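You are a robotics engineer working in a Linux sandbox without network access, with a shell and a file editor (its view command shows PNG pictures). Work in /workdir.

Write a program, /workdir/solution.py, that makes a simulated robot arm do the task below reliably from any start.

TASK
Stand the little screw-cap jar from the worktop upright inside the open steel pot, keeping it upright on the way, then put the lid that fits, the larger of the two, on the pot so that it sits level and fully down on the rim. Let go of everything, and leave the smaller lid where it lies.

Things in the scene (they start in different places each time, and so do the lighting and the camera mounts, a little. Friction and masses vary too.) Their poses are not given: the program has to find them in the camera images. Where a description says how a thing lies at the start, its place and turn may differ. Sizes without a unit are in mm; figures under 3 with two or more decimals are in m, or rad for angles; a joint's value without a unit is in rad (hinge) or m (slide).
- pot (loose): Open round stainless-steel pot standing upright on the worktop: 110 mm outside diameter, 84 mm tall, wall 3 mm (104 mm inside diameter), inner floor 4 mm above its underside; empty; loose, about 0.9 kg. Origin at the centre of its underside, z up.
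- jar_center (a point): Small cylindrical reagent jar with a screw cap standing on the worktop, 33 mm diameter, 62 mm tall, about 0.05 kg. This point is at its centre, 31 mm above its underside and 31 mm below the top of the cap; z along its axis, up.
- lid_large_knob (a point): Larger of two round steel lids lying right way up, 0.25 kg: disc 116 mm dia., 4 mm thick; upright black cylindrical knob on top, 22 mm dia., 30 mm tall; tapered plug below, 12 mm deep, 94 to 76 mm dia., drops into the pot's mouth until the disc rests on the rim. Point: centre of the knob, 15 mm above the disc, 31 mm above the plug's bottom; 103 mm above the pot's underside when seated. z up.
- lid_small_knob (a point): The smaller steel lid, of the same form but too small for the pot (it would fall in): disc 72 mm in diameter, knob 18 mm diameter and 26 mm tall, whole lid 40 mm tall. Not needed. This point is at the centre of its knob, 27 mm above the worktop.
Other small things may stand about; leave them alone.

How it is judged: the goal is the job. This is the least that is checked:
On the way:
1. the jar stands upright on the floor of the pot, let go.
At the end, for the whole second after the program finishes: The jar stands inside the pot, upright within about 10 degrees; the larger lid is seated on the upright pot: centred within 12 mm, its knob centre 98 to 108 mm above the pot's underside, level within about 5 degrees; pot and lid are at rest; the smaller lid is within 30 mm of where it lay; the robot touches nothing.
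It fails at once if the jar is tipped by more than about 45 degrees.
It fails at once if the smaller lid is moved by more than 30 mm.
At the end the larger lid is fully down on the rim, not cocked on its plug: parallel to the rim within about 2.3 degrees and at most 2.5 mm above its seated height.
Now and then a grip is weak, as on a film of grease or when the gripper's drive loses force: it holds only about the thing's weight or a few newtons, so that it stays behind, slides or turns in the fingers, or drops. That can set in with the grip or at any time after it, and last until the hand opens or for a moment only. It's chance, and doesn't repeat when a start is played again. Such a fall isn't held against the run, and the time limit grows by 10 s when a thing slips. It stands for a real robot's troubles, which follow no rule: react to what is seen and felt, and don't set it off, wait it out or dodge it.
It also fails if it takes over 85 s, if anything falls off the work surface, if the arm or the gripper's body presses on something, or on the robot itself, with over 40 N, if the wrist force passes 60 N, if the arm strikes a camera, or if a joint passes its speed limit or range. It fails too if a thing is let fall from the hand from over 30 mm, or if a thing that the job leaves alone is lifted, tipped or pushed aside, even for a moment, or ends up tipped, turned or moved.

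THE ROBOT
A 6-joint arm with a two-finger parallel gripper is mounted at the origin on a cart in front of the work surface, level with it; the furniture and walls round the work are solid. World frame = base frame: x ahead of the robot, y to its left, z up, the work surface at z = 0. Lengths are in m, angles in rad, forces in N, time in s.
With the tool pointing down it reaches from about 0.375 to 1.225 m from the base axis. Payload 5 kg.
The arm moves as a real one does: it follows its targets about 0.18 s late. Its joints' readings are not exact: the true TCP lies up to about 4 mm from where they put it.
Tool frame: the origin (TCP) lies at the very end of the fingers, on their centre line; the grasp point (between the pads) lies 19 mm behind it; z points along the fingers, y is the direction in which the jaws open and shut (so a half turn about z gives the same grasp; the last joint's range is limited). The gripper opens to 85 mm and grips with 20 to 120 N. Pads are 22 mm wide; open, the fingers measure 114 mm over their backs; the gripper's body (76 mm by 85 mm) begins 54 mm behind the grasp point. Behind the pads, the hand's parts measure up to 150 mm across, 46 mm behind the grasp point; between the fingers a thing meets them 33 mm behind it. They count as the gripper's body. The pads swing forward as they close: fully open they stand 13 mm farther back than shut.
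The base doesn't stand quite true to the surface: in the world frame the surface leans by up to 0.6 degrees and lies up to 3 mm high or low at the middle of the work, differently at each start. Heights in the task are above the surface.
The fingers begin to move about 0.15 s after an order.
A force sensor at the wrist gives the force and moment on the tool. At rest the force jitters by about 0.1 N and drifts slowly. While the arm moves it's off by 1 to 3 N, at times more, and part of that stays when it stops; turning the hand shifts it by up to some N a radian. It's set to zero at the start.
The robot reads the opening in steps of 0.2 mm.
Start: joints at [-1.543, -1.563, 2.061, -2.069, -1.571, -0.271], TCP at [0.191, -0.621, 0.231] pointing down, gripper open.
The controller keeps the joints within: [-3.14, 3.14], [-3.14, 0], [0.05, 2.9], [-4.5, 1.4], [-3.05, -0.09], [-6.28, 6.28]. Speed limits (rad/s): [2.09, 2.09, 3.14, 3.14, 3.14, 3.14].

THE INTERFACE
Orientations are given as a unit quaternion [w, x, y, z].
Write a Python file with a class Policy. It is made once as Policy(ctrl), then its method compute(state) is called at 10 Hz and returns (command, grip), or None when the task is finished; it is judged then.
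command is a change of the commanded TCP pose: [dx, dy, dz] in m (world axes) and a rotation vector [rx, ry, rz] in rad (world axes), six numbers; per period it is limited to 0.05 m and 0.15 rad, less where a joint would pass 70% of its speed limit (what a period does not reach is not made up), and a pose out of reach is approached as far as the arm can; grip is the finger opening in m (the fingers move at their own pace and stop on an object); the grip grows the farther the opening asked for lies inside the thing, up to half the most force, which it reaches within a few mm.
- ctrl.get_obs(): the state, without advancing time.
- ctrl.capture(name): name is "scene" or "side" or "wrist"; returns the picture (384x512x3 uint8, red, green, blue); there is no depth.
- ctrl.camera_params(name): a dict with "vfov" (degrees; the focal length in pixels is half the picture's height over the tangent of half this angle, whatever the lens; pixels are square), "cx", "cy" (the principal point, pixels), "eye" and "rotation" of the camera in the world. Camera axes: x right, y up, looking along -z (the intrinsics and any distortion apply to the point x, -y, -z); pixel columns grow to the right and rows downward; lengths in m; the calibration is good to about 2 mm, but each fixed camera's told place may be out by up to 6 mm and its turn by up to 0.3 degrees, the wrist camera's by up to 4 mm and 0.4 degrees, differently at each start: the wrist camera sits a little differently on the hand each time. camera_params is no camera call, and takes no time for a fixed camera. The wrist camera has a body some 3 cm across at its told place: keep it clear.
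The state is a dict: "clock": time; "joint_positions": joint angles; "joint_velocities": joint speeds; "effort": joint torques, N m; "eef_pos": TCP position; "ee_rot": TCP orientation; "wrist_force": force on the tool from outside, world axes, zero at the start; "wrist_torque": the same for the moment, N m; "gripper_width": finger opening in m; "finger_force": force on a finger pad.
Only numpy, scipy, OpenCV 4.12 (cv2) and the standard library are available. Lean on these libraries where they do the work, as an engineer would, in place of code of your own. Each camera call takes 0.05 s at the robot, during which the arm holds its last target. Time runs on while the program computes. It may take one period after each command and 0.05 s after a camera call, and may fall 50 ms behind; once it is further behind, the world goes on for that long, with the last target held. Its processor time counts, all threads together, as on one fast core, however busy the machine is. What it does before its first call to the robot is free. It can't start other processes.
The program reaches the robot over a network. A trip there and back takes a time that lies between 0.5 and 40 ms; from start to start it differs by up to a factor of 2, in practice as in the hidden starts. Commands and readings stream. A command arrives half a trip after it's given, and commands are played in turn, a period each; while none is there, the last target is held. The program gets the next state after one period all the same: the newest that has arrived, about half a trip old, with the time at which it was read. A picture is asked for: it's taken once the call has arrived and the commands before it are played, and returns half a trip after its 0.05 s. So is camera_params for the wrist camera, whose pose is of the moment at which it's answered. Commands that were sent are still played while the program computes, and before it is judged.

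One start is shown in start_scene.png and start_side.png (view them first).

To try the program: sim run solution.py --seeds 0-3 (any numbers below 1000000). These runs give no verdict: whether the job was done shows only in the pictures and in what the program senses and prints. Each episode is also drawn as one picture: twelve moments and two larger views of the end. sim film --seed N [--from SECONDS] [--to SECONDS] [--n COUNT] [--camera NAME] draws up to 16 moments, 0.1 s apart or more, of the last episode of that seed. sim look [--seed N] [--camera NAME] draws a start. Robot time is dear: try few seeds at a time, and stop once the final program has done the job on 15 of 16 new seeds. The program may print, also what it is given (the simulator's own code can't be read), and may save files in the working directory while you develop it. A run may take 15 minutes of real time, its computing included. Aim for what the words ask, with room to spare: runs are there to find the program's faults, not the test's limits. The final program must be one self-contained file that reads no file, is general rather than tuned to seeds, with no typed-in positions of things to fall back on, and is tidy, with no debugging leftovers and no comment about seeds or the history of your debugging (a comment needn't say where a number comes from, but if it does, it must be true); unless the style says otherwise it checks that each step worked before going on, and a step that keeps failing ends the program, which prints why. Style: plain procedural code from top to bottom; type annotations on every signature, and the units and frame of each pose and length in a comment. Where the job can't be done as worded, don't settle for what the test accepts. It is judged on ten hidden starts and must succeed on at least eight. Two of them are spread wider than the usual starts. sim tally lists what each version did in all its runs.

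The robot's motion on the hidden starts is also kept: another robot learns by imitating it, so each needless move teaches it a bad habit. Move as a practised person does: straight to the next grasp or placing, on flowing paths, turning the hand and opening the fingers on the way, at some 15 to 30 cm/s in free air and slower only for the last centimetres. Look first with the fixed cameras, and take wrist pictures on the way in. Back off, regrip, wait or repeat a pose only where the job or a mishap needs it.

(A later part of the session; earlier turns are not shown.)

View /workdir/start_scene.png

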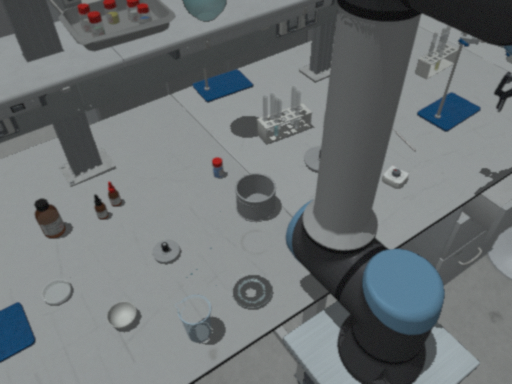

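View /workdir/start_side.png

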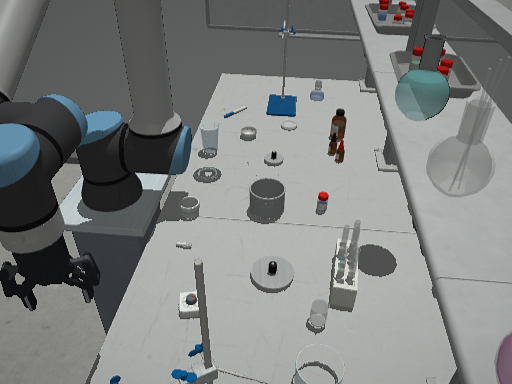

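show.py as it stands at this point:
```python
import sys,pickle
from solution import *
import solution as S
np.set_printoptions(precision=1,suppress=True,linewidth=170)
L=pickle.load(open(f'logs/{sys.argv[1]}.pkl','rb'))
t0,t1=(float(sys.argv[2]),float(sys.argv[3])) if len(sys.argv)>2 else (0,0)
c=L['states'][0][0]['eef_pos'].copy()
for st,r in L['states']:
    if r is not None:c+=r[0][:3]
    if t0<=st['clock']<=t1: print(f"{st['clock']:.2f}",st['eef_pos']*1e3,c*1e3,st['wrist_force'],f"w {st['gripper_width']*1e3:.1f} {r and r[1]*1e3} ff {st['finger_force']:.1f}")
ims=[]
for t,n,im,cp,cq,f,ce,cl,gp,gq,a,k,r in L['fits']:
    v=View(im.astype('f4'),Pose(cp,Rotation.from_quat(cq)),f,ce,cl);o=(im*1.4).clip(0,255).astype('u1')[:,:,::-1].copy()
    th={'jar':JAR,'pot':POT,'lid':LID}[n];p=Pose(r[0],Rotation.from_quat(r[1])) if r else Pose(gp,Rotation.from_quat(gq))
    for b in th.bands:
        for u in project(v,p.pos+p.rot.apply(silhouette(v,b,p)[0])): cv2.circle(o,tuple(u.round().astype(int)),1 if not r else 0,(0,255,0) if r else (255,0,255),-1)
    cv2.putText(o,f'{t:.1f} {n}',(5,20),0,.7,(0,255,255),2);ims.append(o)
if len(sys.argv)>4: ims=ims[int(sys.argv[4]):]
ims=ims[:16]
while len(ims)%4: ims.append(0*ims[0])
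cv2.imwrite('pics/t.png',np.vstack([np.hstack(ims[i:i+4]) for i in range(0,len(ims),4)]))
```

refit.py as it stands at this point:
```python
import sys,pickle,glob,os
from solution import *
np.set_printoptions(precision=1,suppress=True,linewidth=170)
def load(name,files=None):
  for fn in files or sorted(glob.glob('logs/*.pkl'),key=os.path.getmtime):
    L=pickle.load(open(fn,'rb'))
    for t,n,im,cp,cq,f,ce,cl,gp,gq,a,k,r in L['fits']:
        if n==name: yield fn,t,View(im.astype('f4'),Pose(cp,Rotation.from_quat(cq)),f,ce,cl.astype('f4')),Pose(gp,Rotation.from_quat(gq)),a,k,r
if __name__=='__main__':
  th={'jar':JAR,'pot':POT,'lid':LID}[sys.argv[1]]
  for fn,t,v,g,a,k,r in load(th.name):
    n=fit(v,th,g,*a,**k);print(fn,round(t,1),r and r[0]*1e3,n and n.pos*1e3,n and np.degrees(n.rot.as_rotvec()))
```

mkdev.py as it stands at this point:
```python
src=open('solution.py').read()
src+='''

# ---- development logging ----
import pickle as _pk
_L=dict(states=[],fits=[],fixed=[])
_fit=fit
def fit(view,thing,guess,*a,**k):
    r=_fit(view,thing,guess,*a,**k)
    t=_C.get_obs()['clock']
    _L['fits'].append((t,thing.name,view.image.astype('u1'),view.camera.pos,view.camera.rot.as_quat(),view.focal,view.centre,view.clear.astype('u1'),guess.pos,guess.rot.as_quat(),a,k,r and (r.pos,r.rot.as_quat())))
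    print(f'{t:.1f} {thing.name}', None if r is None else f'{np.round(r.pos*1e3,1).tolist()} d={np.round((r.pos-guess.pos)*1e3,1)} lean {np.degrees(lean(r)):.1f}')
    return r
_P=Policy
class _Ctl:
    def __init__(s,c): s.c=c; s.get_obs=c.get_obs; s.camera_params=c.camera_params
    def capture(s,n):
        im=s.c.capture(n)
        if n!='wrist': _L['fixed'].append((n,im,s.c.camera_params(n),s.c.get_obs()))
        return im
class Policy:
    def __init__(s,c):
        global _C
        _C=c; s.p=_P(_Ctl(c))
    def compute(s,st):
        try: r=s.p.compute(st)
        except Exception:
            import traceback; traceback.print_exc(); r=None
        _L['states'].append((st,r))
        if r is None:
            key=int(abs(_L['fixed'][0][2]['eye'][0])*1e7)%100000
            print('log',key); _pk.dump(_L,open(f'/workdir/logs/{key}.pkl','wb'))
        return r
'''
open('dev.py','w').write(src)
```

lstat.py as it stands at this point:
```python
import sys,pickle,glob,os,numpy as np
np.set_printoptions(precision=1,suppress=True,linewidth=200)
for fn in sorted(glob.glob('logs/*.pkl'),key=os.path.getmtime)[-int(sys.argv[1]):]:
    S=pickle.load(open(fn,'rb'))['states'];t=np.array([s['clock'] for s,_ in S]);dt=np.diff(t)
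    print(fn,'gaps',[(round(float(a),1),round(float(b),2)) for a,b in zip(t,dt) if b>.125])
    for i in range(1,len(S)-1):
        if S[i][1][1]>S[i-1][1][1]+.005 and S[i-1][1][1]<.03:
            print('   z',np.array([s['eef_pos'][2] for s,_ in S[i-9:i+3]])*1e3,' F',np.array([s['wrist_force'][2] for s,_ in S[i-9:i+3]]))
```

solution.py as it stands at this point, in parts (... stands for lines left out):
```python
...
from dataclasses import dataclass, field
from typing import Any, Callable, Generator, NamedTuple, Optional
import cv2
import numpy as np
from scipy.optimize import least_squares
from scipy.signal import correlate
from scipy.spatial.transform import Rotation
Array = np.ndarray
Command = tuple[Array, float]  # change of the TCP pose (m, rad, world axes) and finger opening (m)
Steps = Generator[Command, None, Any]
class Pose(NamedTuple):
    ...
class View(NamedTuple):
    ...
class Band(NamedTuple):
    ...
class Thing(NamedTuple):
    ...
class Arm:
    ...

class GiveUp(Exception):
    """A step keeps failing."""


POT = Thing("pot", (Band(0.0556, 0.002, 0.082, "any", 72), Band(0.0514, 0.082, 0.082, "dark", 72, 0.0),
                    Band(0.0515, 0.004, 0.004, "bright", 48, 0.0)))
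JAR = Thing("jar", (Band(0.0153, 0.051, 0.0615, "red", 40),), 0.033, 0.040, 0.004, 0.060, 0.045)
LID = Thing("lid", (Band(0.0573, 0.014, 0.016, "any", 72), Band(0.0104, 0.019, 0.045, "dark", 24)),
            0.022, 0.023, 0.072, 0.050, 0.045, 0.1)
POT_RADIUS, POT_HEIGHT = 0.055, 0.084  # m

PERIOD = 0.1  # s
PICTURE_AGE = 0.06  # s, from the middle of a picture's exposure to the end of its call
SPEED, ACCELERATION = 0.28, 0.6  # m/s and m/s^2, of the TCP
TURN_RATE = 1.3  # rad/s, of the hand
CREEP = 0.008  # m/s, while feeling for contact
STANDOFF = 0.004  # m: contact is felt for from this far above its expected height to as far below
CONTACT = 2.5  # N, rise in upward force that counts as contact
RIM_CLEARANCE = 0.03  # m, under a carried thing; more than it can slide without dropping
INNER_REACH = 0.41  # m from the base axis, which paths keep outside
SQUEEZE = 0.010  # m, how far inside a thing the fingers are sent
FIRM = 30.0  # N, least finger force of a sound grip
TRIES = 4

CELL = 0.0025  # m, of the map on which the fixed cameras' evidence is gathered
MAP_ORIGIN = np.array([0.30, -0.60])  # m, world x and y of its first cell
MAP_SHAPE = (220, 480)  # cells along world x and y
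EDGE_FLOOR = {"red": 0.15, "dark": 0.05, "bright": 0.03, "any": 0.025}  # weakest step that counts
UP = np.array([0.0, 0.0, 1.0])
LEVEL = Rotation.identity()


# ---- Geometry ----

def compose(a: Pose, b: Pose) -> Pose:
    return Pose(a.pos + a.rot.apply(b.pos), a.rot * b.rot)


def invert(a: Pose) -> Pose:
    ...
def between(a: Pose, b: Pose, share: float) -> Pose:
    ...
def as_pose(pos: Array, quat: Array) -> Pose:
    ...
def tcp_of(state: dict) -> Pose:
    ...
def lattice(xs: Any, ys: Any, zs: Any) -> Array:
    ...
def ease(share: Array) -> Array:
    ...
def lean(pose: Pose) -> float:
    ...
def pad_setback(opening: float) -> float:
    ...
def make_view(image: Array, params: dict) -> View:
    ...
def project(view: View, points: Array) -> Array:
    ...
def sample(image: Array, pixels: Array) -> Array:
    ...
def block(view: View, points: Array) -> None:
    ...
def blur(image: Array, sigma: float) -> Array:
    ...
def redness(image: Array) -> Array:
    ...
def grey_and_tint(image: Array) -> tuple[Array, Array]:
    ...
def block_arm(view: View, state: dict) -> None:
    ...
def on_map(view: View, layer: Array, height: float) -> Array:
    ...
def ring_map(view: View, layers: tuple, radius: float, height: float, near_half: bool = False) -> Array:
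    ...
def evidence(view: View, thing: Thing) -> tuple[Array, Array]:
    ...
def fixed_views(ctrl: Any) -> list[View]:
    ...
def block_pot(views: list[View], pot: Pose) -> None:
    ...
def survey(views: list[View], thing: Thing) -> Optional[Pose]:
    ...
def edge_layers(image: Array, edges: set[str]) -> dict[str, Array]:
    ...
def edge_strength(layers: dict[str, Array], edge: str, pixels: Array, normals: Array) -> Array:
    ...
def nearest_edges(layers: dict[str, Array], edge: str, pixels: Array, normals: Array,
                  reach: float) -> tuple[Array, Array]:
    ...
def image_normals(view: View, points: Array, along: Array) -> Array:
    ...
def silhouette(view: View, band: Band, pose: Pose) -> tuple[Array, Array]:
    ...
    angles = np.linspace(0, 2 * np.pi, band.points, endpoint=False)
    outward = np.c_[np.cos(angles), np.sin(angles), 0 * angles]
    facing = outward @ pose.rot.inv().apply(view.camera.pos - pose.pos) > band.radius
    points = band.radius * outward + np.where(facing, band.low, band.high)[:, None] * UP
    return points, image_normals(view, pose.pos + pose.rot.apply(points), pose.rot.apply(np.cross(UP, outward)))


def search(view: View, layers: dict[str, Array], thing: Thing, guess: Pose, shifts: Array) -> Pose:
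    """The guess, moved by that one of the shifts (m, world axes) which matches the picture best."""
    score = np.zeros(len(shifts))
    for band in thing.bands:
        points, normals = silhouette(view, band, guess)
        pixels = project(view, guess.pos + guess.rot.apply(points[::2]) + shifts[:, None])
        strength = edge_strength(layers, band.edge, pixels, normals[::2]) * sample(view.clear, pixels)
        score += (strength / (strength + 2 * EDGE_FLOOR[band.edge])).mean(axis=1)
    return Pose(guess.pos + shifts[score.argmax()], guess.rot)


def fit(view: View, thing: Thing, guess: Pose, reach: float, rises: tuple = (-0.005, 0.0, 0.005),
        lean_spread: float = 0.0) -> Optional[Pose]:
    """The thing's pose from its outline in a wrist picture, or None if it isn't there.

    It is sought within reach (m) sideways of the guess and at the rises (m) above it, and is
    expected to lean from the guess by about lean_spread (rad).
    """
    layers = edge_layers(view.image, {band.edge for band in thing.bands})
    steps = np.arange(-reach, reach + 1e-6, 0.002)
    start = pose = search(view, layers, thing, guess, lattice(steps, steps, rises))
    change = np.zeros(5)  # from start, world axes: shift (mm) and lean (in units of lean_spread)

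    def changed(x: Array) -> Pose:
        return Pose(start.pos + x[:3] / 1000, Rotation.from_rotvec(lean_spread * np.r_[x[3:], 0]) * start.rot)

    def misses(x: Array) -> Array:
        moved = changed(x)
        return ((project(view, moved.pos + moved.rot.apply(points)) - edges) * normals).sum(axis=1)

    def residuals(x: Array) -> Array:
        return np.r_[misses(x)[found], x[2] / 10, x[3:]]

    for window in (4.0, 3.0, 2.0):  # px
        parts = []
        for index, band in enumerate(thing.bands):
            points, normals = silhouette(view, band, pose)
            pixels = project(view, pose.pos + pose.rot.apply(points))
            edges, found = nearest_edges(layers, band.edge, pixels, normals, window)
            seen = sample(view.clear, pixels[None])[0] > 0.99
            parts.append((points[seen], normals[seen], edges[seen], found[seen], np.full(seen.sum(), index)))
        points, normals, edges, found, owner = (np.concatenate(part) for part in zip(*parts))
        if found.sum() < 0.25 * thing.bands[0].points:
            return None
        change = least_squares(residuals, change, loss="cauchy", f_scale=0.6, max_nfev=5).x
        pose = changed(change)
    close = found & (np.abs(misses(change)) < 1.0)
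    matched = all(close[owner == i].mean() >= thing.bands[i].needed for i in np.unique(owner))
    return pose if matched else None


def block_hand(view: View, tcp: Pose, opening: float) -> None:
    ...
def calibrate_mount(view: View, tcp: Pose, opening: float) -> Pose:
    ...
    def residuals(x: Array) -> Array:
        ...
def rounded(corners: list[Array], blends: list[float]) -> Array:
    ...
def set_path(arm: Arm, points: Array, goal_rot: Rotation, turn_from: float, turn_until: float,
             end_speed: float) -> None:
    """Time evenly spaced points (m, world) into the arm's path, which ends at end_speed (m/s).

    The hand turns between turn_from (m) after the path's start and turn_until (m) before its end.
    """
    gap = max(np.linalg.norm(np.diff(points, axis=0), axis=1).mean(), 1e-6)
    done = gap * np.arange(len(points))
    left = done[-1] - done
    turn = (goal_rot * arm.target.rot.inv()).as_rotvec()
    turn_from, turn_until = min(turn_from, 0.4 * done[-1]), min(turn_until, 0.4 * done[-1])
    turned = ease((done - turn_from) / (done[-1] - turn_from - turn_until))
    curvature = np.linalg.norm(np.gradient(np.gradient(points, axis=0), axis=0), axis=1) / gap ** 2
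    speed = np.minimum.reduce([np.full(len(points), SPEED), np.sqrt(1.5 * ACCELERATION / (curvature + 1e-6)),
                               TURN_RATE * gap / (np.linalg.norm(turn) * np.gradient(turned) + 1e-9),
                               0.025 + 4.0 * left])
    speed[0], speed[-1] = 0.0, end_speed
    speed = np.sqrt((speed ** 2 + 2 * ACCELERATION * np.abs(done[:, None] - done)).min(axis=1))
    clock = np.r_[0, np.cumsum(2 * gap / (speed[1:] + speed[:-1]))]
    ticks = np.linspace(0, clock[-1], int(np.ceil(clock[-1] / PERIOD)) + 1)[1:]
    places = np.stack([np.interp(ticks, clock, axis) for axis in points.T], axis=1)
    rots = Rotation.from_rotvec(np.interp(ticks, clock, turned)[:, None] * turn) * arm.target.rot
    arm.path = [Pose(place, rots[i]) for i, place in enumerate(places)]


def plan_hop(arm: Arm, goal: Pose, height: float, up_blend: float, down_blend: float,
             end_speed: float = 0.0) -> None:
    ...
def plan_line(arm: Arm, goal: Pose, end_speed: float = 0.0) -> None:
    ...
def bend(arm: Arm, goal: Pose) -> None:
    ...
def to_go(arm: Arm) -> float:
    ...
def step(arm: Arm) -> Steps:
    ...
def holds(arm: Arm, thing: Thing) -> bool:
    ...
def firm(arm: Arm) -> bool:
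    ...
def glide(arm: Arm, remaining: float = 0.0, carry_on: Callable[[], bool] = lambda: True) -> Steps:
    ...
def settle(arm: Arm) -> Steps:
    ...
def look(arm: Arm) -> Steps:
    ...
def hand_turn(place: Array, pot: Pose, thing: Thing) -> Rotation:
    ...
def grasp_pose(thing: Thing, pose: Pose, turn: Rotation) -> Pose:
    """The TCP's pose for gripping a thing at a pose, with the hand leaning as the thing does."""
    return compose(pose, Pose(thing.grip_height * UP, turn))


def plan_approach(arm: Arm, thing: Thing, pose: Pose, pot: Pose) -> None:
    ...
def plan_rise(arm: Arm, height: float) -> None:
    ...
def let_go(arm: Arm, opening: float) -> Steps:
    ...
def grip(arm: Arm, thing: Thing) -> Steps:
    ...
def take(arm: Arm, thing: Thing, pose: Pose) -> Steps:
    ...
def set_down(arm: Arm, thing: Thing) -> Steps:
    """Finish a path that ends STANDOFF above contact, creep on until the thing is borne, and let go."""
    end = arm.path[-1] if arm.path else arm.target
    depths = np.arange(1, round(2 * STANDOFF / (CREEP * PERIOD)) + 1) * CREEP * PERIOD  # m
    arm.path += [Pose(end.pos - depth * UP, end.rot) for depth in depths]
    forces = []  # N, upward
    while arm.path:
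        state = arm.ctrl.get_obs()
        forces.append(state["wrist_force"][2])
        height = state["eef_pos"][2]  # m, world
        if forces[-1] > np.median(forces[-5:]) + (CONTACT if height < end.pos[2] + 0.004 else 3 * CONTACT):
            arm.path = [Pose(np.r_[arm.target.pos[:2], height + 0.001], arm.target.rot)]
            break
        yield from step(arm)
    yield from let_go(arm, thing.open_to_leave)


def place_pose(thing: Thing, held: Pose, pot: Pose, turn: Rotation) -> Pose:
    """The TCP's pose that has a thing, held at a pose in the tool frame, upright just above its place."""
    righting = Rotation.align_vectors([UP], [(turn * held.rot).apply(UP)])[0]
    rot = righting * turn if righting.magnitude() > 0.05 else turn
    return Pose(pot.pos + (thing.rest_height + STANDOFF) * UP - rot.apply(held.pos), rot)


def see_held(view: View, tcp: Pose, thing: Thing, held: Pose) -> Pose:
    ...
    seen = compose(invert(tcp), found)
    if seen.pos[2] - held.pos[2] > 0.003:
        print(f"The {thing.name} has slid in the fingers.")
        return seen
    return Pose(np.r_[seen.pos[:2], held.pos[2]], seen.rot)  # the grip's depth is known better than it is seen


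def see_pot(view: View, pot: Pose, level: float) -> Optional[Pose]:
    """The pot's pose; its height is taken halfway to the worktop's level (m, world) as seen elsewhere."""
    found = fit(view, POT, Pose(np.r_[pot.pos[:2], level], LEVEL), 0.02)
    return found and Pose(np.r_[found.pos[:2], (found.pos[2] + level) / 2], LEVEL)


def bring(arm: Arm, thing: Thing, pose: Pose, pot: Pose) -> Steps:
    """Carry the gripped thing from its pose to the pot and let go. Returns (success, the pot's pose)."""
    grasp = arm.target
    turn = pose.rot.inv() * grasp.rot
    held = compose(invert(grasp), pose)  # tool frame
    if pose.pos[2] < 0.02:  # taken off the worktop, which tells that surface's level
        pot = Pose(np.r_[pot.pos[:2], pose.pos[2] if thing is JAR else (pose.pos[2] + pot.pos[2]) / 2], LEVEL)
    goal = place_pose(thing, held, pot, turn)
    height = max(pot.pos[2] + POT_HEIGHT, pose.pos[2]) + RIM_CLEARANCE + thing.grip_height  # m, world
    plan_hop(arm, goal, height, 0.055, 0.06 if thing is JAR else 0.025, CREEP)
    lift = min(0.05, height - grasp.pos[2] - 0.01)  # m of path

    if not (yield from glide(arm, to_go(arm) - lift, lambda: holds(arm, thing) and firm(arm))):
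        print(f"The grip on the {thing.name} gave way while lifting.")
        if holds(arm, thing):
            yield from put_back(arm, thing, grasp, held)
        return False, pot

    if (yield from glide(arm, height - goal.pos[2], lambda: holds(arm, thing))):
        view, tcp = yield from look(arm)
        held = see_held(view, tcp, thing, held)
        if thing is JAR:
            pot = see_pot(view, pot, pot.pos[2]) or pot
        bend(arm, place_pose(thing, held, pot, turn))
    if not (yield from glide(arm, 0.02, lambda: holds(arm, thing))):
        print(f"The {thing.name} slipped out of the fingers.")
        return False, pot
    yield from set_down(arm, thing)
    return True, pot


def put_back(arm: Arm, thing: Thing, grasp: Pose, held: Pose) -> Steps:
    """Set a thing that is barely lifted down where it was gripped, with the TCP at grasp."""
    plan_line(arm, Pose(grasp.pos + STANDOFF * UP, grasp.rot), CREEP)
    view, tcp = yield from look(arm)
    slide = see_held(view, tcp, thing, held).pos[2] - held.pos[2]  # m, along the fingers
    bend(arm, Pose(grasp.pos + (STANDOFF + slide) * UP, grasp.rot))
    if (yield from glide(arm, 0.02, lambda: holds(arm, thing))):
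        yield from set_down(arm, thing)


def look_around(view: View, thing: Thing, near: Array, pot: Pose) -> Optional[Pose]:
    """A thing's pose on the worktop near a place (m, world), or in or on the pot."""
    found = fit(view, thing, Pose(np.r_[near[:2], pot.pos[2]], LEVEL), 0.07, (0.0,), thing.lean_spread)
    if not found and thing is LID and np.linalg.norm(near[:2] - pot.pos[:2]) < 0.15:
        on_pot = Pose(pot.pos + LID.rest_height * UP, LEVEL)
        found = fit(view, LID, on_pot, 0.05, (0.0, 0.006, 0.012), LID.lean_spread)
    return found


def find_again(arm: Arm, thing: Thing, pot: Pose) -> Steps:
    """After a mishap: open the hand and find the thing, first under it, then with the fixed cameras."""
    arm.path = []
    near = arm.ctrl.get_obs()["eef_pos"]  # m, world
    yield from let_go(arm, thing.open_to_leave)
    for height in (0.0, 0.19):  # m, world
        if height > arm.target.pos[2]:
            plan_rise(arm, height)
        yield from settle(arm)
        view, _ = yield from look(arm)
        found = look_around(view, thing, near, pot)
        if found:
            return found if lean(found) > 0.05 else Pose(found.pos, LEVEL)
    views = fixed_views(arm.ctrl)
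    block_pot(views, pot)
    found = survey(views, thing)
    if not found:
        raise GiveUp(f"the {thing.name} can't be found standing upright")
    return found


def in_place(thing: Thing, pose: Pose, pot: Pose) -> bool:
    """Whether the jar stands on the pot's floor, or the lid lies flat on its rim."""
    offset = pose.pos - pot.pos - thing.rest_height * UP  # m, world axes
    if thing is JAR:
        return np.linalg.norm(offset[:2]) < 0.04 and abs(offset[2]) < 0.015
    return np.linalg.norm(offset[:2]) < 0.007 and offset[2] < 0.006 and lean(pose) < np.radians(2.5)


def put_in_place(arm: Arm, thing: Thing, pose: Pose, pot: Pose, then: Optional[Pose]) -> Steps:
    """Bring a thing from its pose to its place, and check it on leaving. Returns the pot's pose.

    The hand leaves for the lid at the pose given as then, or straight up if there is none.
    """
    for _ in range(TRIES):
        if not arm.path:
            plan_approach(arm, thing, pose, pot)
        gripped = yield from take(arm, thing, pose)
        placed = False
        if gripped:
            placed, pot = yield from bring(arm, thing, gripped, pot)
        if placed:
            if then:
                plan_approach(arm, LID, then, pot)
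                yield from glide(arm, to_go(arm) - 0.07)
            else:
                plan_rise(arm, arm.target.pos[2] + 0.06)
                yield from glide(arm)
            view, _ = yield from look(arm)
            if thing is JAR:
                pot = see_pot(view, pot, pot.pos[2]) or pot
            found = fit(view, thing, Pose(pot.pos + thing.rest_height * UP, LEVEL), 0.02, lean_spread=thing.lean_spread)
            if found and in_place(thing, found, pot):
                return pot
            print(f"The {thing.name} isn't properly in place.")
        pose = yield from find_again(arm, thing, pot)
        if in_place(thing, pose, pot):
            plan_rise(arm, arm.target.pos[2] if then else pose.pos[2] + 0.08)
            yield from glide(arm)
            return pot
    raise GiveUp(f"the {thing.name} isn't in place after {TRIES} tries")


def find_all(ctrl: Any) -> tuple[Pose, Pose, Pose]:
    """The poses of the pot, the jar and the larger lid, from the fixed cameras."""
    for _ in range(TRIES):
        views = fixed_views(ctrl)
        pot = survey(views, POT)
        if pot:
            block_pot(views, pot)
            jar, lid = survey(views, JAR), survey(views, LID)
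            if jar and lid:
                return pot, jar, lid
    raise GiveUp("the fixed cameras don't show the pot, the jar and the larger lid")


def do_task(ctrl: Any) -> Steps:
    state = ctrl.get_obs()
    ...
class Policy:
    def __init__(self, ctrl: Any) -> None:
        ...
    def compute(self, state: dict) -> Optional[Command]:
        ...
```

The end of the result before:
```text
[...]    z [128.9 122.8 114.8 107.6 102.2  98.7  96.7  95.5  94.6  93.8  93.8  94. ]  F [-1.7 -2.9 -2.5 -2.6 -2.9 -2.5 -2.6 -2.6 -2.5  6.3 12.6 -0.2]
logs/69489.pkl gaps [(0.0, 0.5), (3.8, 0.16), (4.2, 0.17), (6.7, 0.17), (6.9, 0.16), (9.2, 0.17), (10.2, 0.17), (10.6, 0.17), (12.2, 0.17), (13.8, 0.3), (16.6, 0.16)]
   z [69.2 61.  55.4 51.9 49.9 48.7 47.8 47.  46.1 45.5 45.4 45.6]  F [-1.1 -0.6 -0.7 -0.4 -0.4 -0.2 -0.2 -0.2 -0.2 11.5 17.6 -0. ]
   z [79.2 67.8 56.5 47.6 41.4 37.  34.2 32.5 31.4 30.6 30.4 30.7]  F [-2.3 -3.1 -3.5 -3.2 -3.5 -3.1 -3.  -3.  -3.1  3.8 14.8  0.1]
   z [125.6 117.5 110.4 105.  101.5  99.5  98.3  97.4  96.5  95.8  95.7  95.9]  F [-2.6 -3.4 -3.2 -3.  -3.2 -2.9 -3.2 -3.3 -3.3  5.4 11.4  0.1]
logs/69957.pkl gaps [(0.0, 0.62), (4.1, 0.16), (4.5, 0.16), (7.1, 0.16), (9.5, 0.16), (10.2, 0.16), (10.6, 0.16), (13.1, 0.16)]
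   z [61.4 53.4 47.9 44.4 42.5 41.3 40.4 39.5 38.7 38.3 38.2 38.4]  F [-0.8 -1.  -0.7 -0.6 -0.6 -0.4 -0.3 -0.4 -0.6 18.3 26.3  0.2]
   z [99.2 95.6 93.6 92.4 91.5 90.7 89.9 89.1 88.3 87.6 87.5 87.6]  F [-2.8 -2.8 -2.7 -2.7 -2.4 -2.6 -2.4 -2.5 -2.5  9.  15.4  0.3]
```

```bash
cd /workdir; python3 show.py 69489 11.3 15.6; cat > t.py <<'E'
from refit import *
LD={}
for x in load('jar'): LD.setdefault(x[0],[]).append(x)
del LD['logs/2704.pkl'],LD['logs/61406.pkl']
for r_,lo,hi in [(.0153,.051,.0615),(.0153,.049,.0615),(.0153,.047,.0615),(.0151,.048,.062),(.0150,.047,.062),(.0152,.048,.062),(.0154,.048,.062)]:
    th=JAR._replace(bands=(Band(r_,lo,hi,'red',40),));o=[]
    for fn,X in LD.items():
        P=[fit(v,th,Pose(r[0],LEVEL),.002,(-.003,0,.003)) for _,t,v,g,a,k,r in X[:4]]
        if any(p is None for p in P): continue
        pot=[x for x in load('pot',[fn]) if x[-1] is not None][-1][-1][0]
        o.append(np.r_[P[0].pos-P[1].pos,P[2].pos-(X[2][3].pos+P[1].pos-X[1][-1][0]),P[1].pos[2]-pot[2],P[3].pos[2]-.004-pot[2]]*1e3)
    print(r_,lo,hi,len(o),np.mean(o,0),np.std(o,0))
E
python3 t.py; sim film --seed 10 --from 11.4 --to 15.9 --n 12 --camera side
```

```text
11.35 [ 475.2 -273.5   25.6] [ 475.2 -273.7   23.6] [ 0.1 -0.  -0. ] w 50.0 11.999999999999998 ff 0.0
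11.45 [ 475.2 -273.6   24.2] [ 475.2 -273.7   23.6] [ 0.3  0.  -0.5] w 45.3 11.999999999999998 ff 0.0
11.55 [ 475.2 -273.6   23.8] [ 475.2 -273.7   23.6] [ 0.3  0.2 -0.1] w 30.4 11.999999999999998 ff 0.0
11.65 [ 475.4 -273.9   23.9] [ 475.2 -273.7   26.5] [-1.   1.1  6.5] w 20.0 11.999999999999998 ff 58.6
11.75 [ 475.4 -273.9   24. ] [ 475.2 -273.7   35. ] [ 0.7 -0.5 -0.1] w 20.0 11.999999999999998 ff 58.6
11.85 [ 475.  -273.5   25.1] [ 475.2 -273.7   49.2] [-0.2 -0.  -3.8] w 20.0 11.999999999999998 ff 58.7
11.95 [ 474.9 -273.4   30.1] [ 475.2 -273.7   69.1] [ 0.4 -0.1 -4.1] w 20.0 11.999999999999998 ff 58.7
12.05 [ 474.9 -273.4   40. ] [ 475.1 -273.    94. ] [ 0.2  0.2 -4.7] w 20.0 11.999999999999998 ff 58.7
12.15 [ 475.1 -273.6   55.5] [ 475.1 -273.1   91.4] [ 1.  -0.3 -3. ] w 20.9 11.999999999999998 ff 29.3
12.32 [ 475.5 -273.6   84.6] [ 475.1 -273.1   84.1] [ 0.2 -0.6 -1.2] w 19.3 11.999999999999998 ff 60.1
12.42 [ 475.4 -273.4   89.6] [ 475.1 -273.3   72. ] [ 0.2 -0.1 -1.4] w 19.3 11.999999999999998 ff 60.1
12.52 [ 475.2 -273.2   87.2] [ 475.1 -273.4   57.8] [-0.  -0.1 -1.8] w 19.3 11.999999999999998 ff 60.1
12.62 [ 475.2 -273.3   79.2] [ 475.1 -273.5   48. ] [ 0.  -0.1 -2.3] w 19.3 11.999999999999998 ff 60.1
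12.72 [ 475.1 -273.4   67.8] [ 475.2 -273.6   41.4] [ 0.3  0.1 -3.1] w 19.3 11.999999999999998 ff 60.1
12.82 [ 475.1 -273.3   56.5] [ 475.2 -273.6   37.1] [ 0.4  0.1 -3.5] w 19.3 11.999999999999998 ff 60.1
12.92 [ 475.  -273.3   47.6] [ 475.2 -273.7   34.1] [ 0.6 -0.  -3.2] w 19.3 11.999999999999998 ff 60.1
13.02 [ 475.  -273.4   41.4] [ 475.2 -273.7   32.4] [ 0.4  0.2 -3.5] w 19.3 11.999999999999998 ff 60.1
13.12 [ 475.  -273.4   37. ] [ 475.2 -273.7   31.6] [ 0.1  0.1 -3.1] w 19.3 11.999999999999998 ff 60.1
13.22 [ 475.  -273.5   34.2] [ 475.2 -273.7   30.8] [-0.1 -0.  -3. ] w 19.3 11.999999999999998 ff 60.1
13.32 [ 475.  -273.5   32.5] [ 475.2 -273.7   30. ] [ 0.3 -0.1 -3. ] w 19.3 11.999999999999998 ff 60.1
13.42 [ 475.  -273.5   31.4] [ 475.2 -273.7   29.2] [ 0.1  0.  -3.1] w 19.3 11.999999999999998 ff 60.1
13.52 [ 475.1 -273.6   30.6] [ 475.2 -273.7   31.6] [-1.1 -0.1  3.8] w 19.3 45.0 ff 60.9
13.62 [ 475.5 -274.1   30.4] [ 475.2 -273.7   31.6] [-2.1  2.4 14.8] w 19.3 45.0 ff 62.0
13.72 [ 475.3 -273.8   30.7] [ 475.2 -273.7   31.6] [0.1 0.2 0.1] w 24.0 45.0 ff 0.0
13.82 [ 475.2 -273.7   31.2] [ 475.1 -273.7   29.4] [ 0.1 -0.1  0.4] w 38.9 50.0 ff 0.0
14.12 [ 475.2 -273.7   31.5] [ 475.  -273.9   26.2] [ 0.3 -0.1  0.2] w 45.1 50.0 ff 0.0
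14.22 [ 475.2 -273.8   30.5] [ 475.1 -274.    24.2] [0.1 0.  0.2] w 49.3 50.0 ff 0.0
14.32 [ 475.1 -273.8   28.4] [ 475.1 -274.1   22.6] [-0.1  0.6  0.2] w 50.0 50.0 ff 0.0
14.42 [ 475.1 -273.9   26. ] [ 475.1 -274.1   22.6] [-0.3  0.  -0.1] w 50.0 11.999999999999998 ff 0.0
14.52 [ 475.1 -274.    24.1] [ 475.1 -274.1   22.6] [ 0.1 -0.1 -0.1] w 50.0 11.999999999999998 ff 0.0
14.62 [ 475.  -274.1   23.1] [ 475.1 -274.1   22.6] [ 0.2 -0.  -0.5] w 45.3 11.999999999999998 ff 0.0
14.72 [ 475.  -274.1   22.7] [ 475.1 -274.1   22.6] [ 0.2  0.1 -0.2] w 30.4 11.999999999999998 ff 0.0
14.82 [ 475.3 -274.3   22.9] [ 475.1 -274.1   25.5] [-0.9  1.6  5.6] w 20.0 11.999999999999998 ff 58.6
14.92 [ 475.3 -274.3   23. ] [ 475.1 -274.1   34. ] [ 0.7 -0.3 -0.4] w 20.0 11.999999999999998 ff 58.6
15.02 [ 474.9 -273.9   24.1] [ 475.1 -274.1   48.2] [ 0.   0.1 -4.1] w 20.0 11.999999999999998 ff 58.7
15.12 [ 474.8 -273.8   29.1] [ 475.1 -274.1   68.1] [ 0.8 -0.1 -4.4] w 20.0 11.999999999999998 ff 58.7
15.22 [ 474.8 -273.9   39.1] [ 475.  -273.5   93.1] [-0.4  0.5 -4.1] w 20.0 11.999999999999998 ff 58.7
15.32 [ 474.9 -274.    54.5] [ 474.1 -267.4  114. ] [-0.5  0.  -4.6] w 20.0 11.999999999999998 ff 58.7
15.42 [ 475.1 -273.7   74.9] [ 472.3 -255.6  127.7] [ 0.6  0.1 -2.5] w 20.0 11.999999999999998 ff 58.7
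15.52 [ 474.8 -270.7   96.5] [ 469.6 -237.3  135.5] [ 0.5 -1.1 -2.9] w 20.0 11.999999999999998 ff 58.7
0.0153 0.051 0.0615 10 [-1.1 -0.5 -0.1 -2.2 -0.7  1.8 -1.   0.7] [1.5 1.5 1.7 0.6 0.1 1.5 1.7 0.6]
0.0153 0.049 0.0615 10 [-0.1  0.6 -1.5 -1.  -0.7  1.3 -3.4 -1.6] [1.3 1.6 1.8 0.6 0.1 1.3 1.6 0.7]
0.0153 0.047 0.0615 10 [ 0.9  1.7 -2.7 -0.  -0.7  1.1 -6.1 -3.9] [1.  1.6 1.9 0.6 0.2 1.6 1.8 0.5]
0.0151 0.048 0.062 10 [ 0.4  0.9 -2.2 -0.2 -0.5  0.  -3.4 -1.7] [1.2 1.5 1.8 0.6 0.1 1.6 1.8 0.6]
0.015 0.047 0.062 10 [ 0.6  1.1 -2.5  0.4 -0.4 -0.6 -3.6 -2. ] [1.1 1.6 2.  0.6 0.2 1.7 1.9 0.5]
0.0152 0.048 0.062 10 [ 0.5  1.1 -2.3 -0.2 -0.6  0.6 -4.7 -2.8] [1.1 1.6 1.8 0.6 0.1 1.5 1.8 0.5]
0.0154 0.048 0.062 10 [ 0.8  1.6 -2.4 -0.4 -0.8  1.8 -7.2 -4.8] [1.2 1.6 1.9 0.6 0.2 1.5 1.8 0.5]
picture: /workdir/pics/part_0_10.png
```

View /workdir/pics/part_0_10.png

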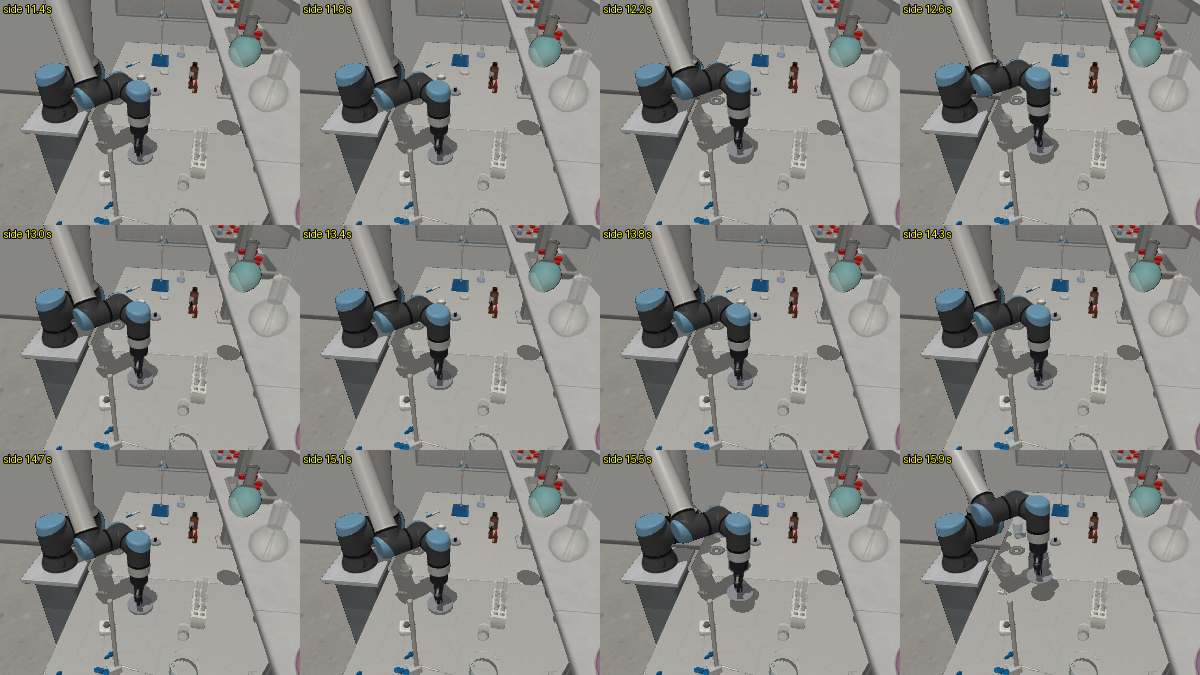

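```bash
cd /workdir; python3 - <<'E'
s=open('solution.py').read()
def rep(a,b):
    global s
    assert s.count(a)==1,a
    s=s.replace(a,b)
rep('Band(0.0153, 0.051, 0.0615, "red", 40)','Band(0.015, 0.0495, 0.062, "red", 40)')
rep('''FIRM = 30.0''','''LIGHT_SQUEEZE = 0.001  # m, the same for setting down: the thing slides before a knock gets hard
FIRM = 30.0''')
rep('''    end = arm.path[-1] if arm.path else arm.target
''','''    arm.opening = thing.width - LIGHT_SQUEEZE
    end = arm.path[-1] if arm.path else arm.target
''')
s=s.replace("glide(arm, 0.02, lambda","glide(arm, 0.03, lambda")
# search over several orientations
rep('''def search(view: View, layers: dict[str, Array], thing: Thing, guess: Pose, shifts: Array) -> Pose:
    """The guess, moved by that one of the shifts (m, world axes) which matches the picture best."""''','''def search(view: View, layers: dict[str, Array], thing: Thing, guess: Pose, shifts: Array) -> tuple[float, Pose]:
    """The best match with the picture of the guess moved by one of the shifts (m, world axes): score and pose."""''')
rep("    return Pose(guess.pos + shifts[score.argmax()], guess.rot)","    return score.max(), Pose(guess.pos + shifts[score.argmax()], guess.rot)")
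rep('''        lean_spread: float = 0.0) -> Optional[Pose]:''','''        lean_spread: float = 0.0, leans: tuple = (LEVEL,)) -> Optional[Pose]:''')
rep('''    It is sought within reach (m) sideways of the guess and at the rises (m) above it, and is
    expected to lean from the guess by about lean_spread (rad).''','''    It is sought within reach (m) sideways of the guess, at the rises (m) above it and at the leans
    (world axes) from it. The best match is refined, leaning further by about lean_spread (rad).''')
rep('''    start = pose = search(view, layers, thing, guess, lattice(steps, steps, rises))''','''    shifts = lattice(steps, steps, rises)
    matches = [search(view, layers, thing, Pose(guess.pos, rot * guess.rot), shifts) for rot in leans]
    start = pose = max(matches, key=lambda match: match[0])[1]''')
rep('''LEVEL = Rotation.identity()
''','''LEVEL = Rotation.identity()
ASKEW = (LEVEL,) + tuple(Rotation.from_rotvec([angle * np.cos(a), angle * np.sin(a), 0])  # how a fallen lid may lie
                         for angle in (0.2, 0.42) for a in np.radians(np.arange(0, 360, 45)))
''')
a=s.index('def look_around');b=s.index('def find_all')
s=s[:a]+'''def look_around(view: View, thing: Thing, near: Array, pot: Pose) -> Optional[Pose]:
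    """A fallen thing's pose: on the worktop near a place (m, world), or in or on the pot."""
    below = Pose(np.r_[near[:2], pot.pos[2]], LEVEL)
    found = fit(view, thing, below, 0.07, (0.0,), thing.lean_spread)
    if not found and thing is LID:
        on_pot = Pose(pot.pos + LID.rest_height * UP, LEVEL)
        found = (fit(view, LID, on_pot, 0.04, (-0.006, 0.0, 0.006, 0.012), LID.lean_spread, ASKEW)
                 or fit(view, LID, below, 0.07, (0.008,), LID.lean_spread, ASKEW))
    return found


def find_again(arm: Arm, thing: Thing, pot: Pose) -> Steps:
    """After a mishap: open the hand and find the thing, first under it, then with the fixed cameras."""
    arm.path = []
    near = arm.ctrl.get_obs()["eef_pos"]  # m, world
    yield from let_go(arm, thing.open_to_leave)
    for height in (0.0, 0.19):  # m, world
        if height > arm.target.pos[2]:
            plan_rise(arm, height)
        yield from settle(arm)
        view, _ = yield from look(arm)
        found = look_around(view, thing, near, pot)
        if found:
            return found
    views = fixed_views(arm.ctrl)
    block_pot(views, pot)
    found = survey(views, thing)
    if not found:
        raise GiveUp(f"the {thing.name} can't be found the right way up")
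    return found


def in_place(thing: Thing, pose: Pose, pot: Pose) -> bool:
    """Whether the jar stands on the pot's floor, or the lid lies flat on its rim."""
    offset = pose.pos - pot.pos - thing.rest_height * UP  # m, world axes
    if thing is JAR:
        return np.linalg.norm(offset[:2]) < 0.04 and abs(offset[2]) < 0.015
    return np.linalg.norm(offset[:2]) < 0.012 and abs(offset[2]) < 0.007 and lean(pose) < np.radians(2.3)


def check(arm: Arm, thing: Thing, pot: Pose) -> Steps:
    """Look at the pot from above. Returns (whether the thing is in place, the pot's pose)."""
    view, _ = yield from look(arm)
    seen = see_pot(view, pot) if thing is JAR else pot  # a lid hides the rim
    if not seen:
        return False, pot
    found = fit(view, thing, Pose(seen.pos + thing.rest_height * UP, LEVEL), 0.036, lean_spread=thing.lean_spread)
    return found is not None and in_place(thing, found, seen), seen


def put_in_place(arm: Arm, thing: Thing, pose: Pose, pot: Pose, lid: Optional[Pose]) -> Steps:
    """Bring a thing from its pose to its place, and check it on leaving. Returns the pot's pose.

    The hand leaves for the lid if that one's pose is given, or else straight up.
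    """
    for _ in range(TRIES):
        if in_place(thing, pose, pot):
            over_pot = pot.pos + (thing.rest_height + thing.grip_height + 0.09) * UP  # m, world
            plan_hop(arm, Pose(over_pot, hand_turn(over_pot + [1, 0, 0], pot, thing)), over_pot[2], 0.03, 0.03)
            yield from glide(arm)
            placed = True
        else:
            if not arm.path:
                plan_approach(arm, thing, pose, pot)
            gripped = yield from take(arm, thing, pose)
            placed, pot = (yield from bring(arm, thing, gripped, pot)) if gripped else (False, pot)
            if placed and lid:
                plan_approach(arm, LID, lid, pot)
                yield from glide(arm, to_go(arm) - 0.07)
            elif placed:
                plan_rise(arm, arm.target.pos[2] + 0.06)
                yield from glide(arm)
        if placed:
            placed, pot = yield from check(arm, thing, pot)
            if placed:
                return pot
            print(f"The {thing.name} isn't seen properly in place.")
        pose = yield from find_again(arm, thing, pot)
    raise GiveUp(f"the {thing.name} isn't in place after {TRIES} tries")


'''+s[b:]
rep("hand_turn(over_pot + [1, 0, 0], pot, thing)","arm.target.rot")
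a=s.index('def see_pot');b=s.index('def bring')
s=s[:a]+'''def see_pot(view: View, pot: Pose) -> Optional[Pose]:
    """The open pot's pose in a wrist picture, its height averaged with the one known so far."""
    found = fit(view, POT, pot, 0.024)
    return found and Pose(np.r_[found.pos[:2], (found.pos[2] + pot.pos[2]) / 2], LEVEL)


'''+s[b:]
rep("see_pot(view, pot, pot.pos[2]) or pot","see_pot(view, pot) or pot")
rep('''    """The TCP's pose for gripping a thing at a pose, with the hand leaning as the thing does."""
    return compose(pose, Pose(thing.grip_height * UP, turn))''','''    """The TCP's pose for gripping a thing at a pose, with the hand leaning as the thing does."""
    return compose(pose, Pose(thing.grip_height * UP, turn))''')
rep('''        if found:
            return found
    views''','''        if found:
            return found if lean(found) > FLAT else Pose(found.pos, LEVEL)
    views''')
rep("lean(pose) < np.radians(2.3)","lean(pose) < FLAT")
rep("righting.magnitude() > 0.05","righting.magnitude() > FLAT")
rep("TRIES = 4\n","FLAT = 0.04  # rad, a lean that still counts as level\nTRIES = 4\n")
open('solution.py','w').write(s)
E
cat >> mkdev.py <<'E'
import sys
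if len(sys.argv)>1:
    F={
 'potoff':'''
_b=bring
def bring(arm,thing,pose,pot):
    global _n
    if thing is LID and not _n: _n=1; pot=Pose(pot.pos+[.007,.007,0],LEVEL)
    return _b(arm,thing,pose,pot)
_n=0
''',
 'drop':'''
_s=step;_n=0;_pot=None
_b=bring
def bring(arm,thing,pose,pot):
    global _pot
    _pot=(thing,pot,pose)
    return _b(arm,thing,pose,pot)
def step(arm):
    global _n
    for c,g in _s(arm):
        if _pot and _pot[0] is WHO and _n==0 and arm.target.pos[2]>ZMIN and np.linalg.norm((arm.target.pos-_pot[1].pos)[:2])<DIST: _n=1
        if 1<=_n<=2: _n+=1; g=WHO.width+.004
        yield c,g
''',
 'slide':'''
_sd=set_down
def set_down(arm,thing):
    bend(arm,Pose(arm.path[-1].pos-.012*UP,arm.path[-1].rot))
    return _sd(arm,thing)
'''}
    open('dev.py','a').write(F[sys.argv[1]]+'\n'+(sys.argv[2] if len(sys.argv)>2 else '')+'\n')
E
python3 mkdev.py; sim run dev.py --seeds 12; python3 lstat.py 1; python3 show.py $(ls -t logs | head -1 | cut -d. -f1) 0 30 | grep -B1 -A2 -E ' (32|21)\.0[0-9]* ff| (31|20)\.99[0-9]* ff'
```

```text
seed 12: ran (16.28 s, 0.32 s of it while the program computed)
  peaks (forces smoothed over 0.04 s; joint_speed as a share of its limit): {'wrist_N': 25.02, 'joint_speed': 0.55}
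  printed:
    3.1 jar [612.8, -116.6, 3.1] d=[-7.2  3.4  3.1] lean 0.0
    3.5 jar [615.5, -114.6, 2.7] d=[ 2.7  2.  -0.4] lean 0.0
    6.2 jar [507.1, 68.3, 113.8] d=[-0.3 -0.4 -1.3] lean 0.0
    6.2 pot [476.4, 119.1, 1.1] d=[-1.1  1.6 -1.6] lean 0.0
    8.7 pot [475.2, 121.8, 0.3] d=[-1.3  2.7 -1.6] lean 0.0
    8.7 jar [478.0, 119.1, 3.8] d=[ 2.9 -2.7 -1.3] lean 0.0
    9.5 lid [422.1, 306.9, -5.8] d=[-0.4 -0.6 -5.8] lean 0.0
    9.9 lid [422.6, 306.4, -5.4] d=[ 0.5 -0.5  0.4] lean 0.0
    12.4 lid [465.4, 152.6, 113.7] d=[-1.4 -0.2  2.7] lean 1.1
    15.0 lid [478.1, 121.9, 68.0] d=[ 3.   0.1 -1.8] lean 1.0
    Done: the jar stands in the pot and the lid is seated.
    log 6529
seed 12 drawn, picture: /workdir/pics/film_30_12.png
1 run
logs/6529.pkl gaps [(0.0, 0.59), (3.0, 0.16), (3.4, 0.16), (6.0, 0.16), (8.6, 0.17), (9.3, 0.17), (9.7, 0.17), (12.3, 0.16)]
   z [156.  156.6 156.8 156.9 156.7 155.  146.3 136.5 119.9 100.8  84.1  71.4]  F [-0.  -1.6 -1.3 -0.2 -0.7 -0.1  0.7  1.  -0.5 -1.  -1.6 -0.9]
   z [ 90.  108.6 122.  129.9 133.2 134.3 134.6 134.7 134.  128.7 122.6 114.6]  F [-1.6 -1.  -0.8 -1.7 -2.9 -2.3 -1.5 -1.9 -0.9 -1.8 -1.9 -2.3]
   z [99.1 97.1 95.9 95.  94.2 93.3 92.6 91.7 90.9 90.6 90.4 89.9]  F [-2.2 -2.2 -2.3 -2.1 -2.2 -2.1 -2.1 -2.  -2.  13.2 24.1  0.1]
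6.37 [481.4 112.1 119.9] [477.  118.8  71.7] [-0.3  0.3 -0.5] w 30.9 23.0 ff 59.4
6.47 [479.  116.  100.8] [476.8 119.3  62.5] [ 0.1  0.7 -1. ] w 30.9 32.0 ff 59.4
6.57 [477.7 117.8  84.1] [476.7 119.6  56.2] [-0.8  0.2 -1.6] w 30.9 32.0 ff 59.4
6.67 [477.1 118.7  71.4] [476.7 119.6  52. ] [-0.1 -0.2 -0.9] w 32.0 32.0 ff 24.2
6.77 [476.8 119.2  62.5] [476.7 119.6  49.9] [ 0.   0.2 -0.4] w 32.2 32.0 ff 22.6
6.87 [476.7 119.5  56.3] [476.7 119.6  49.1] [-0.3  0.1 -0.8] w 32.2 32.0 ff 22.6
6.97 [476.6 119.5  52.5] [476.7 119.6  48.3] [ 0.5  0.6 -0.6] w 32.2 32.0 ff 22.6
7.07 [476.6 119.6  50.3] [476.7 119.6  47.5] [ 0.3  0.3 -0.7] w 32.2 32.0 ff 22.6
7.17 [476.6 119.6  49.1] [476.7 119.6  46.7] [-0.4  0.2 -0.6] w 32.2 32.0 ff 22.6
7.27 [476.7 119.6  48.1] [476.7 119.6  45.9] [-0.4  0.2 -0.5] w 32.2 32.0 ff 22.6
7.37 [476.7 119.6  47.3] [476.7 119.6  45.1] [-0.3  0.1 -0.4] w 32.2 32.0 ff 22.6
7.47 [476.7 119.6  46.5] [476.7 119.6  44.3] [-0.1 -0.1 -0.4] w 32.2 32.0 ff 22.6
7.57 [476.7 119.6  45.7] [476.7 119.6  43.5] [ 0.   0.  -0.3] w 32.2 32.0 ff 22.6
7.67 [476.7 119.6  44.9] [476.7 119.6  42.7] [-0.2 -0.  -0.4] w 32.2 32.0 ff 22.6
7.77 [477.3 119.5  44.6] [476.7 119.6  45.6] [-2.5  0.4 17.4] w 32.2 45.0 ff 24.0
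7.87 [478.1 119.4  44.5] [476.7 119.6  45.6] [-3.2  0.7 24. ] w 32.2 45.0 ff 24.5
--
12.27 [466.9 152.5 134. ] [475.  122.3 116.5] [-0.1 -0.8 -0.9] w 20.2 11.999999999999998 ff 58.7
12.43 [472.3 132.5 128.7] [475.4 121.8 108.3] [-0.1 -0.5 -1.8] w 20.2 20.999999999999996 ff 58.7
12.53 [474.  126.6 122.6] [475.9 121.9 102.6] [ 0.1  0.2 -1.9] w 20.2 20.999999999999996 ff 58.7
12.62 [474.8 123.6 114.6] [476.3 122.   98.8] [-0.2  0.3 -2.3] w 21.1 20.999999999999996 ff 26.1
12.72 [475.3 122.4 107.7] [476.5 122.   96.9] [-0.3  0.3 -2.6] w 21.1 20.999999999999996 ff 24.6
12.82 [475.7 122.1 102.5] [476.5 122.   96.1] [-0.4  0.3 -2.3] w 21.1 20.999999999999996 ff 24.6
12.93 [476.1 122.   99.1] [476.5 122.   95.3] [-0.3  0.2 -2.2] w 21.1 20.999999999999996 ff 24.6
13.03 [476.2 122.   97.1] [476.5 122.   94.5] [-0.1  0.4 -2.2] w 21.1 20.999999999999996 ff 24.6
13.12 [476.3 122.   95.9] [476.5 122.   93.7] [-0.3  0.4 -2.3] w 21.1 20.999999999999996 ff 24.6
13.22 [476.3 122.   95. ] [476.5 122.   92.9] [-0.2  0.3 -2.1] w 21.1 20.999999999999996 ff 24.6
13.32 [476.4 122.   94.2] [476.5 122.   92.1] [-0.2  0.4 -2.2] w 21.1 20.999999999999996 ff 24.6
13.43 [476.3 122.   93.3] [476.5 122.   91.3] [-0.2  0.2 -2.1] w 21.1 20.999999999999996 ff 24.6
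13.53 [476.4 122.   92.6] [476.5 122.   90.5] [-0.2  0.2 -2.1] w 21.1 20.999999999999996 ff 24.6
13.62 [476.4 122.   91.7] [476.5 122.   89.7] [-0.1  0.1 -2. ] w 21.1 20.999999999999996 ff 24.6
13.72 [476.3 122.   90.9] [476.5 122.   88.9] [-0.3  0.  -2. ] w 21.1 20.999999999999996 ff 24.6
13.82 [476.9 122.   90.6] [476.5 122.   88.9] [-2.8  0.4 13.2] w 21.1 45.0 ff 25.9
13.93 [477.6 121.9  90.4] [476.5 122.   88.9] [-4.7  1.  24.1] w 21.1 45.0 ff 26.8
```

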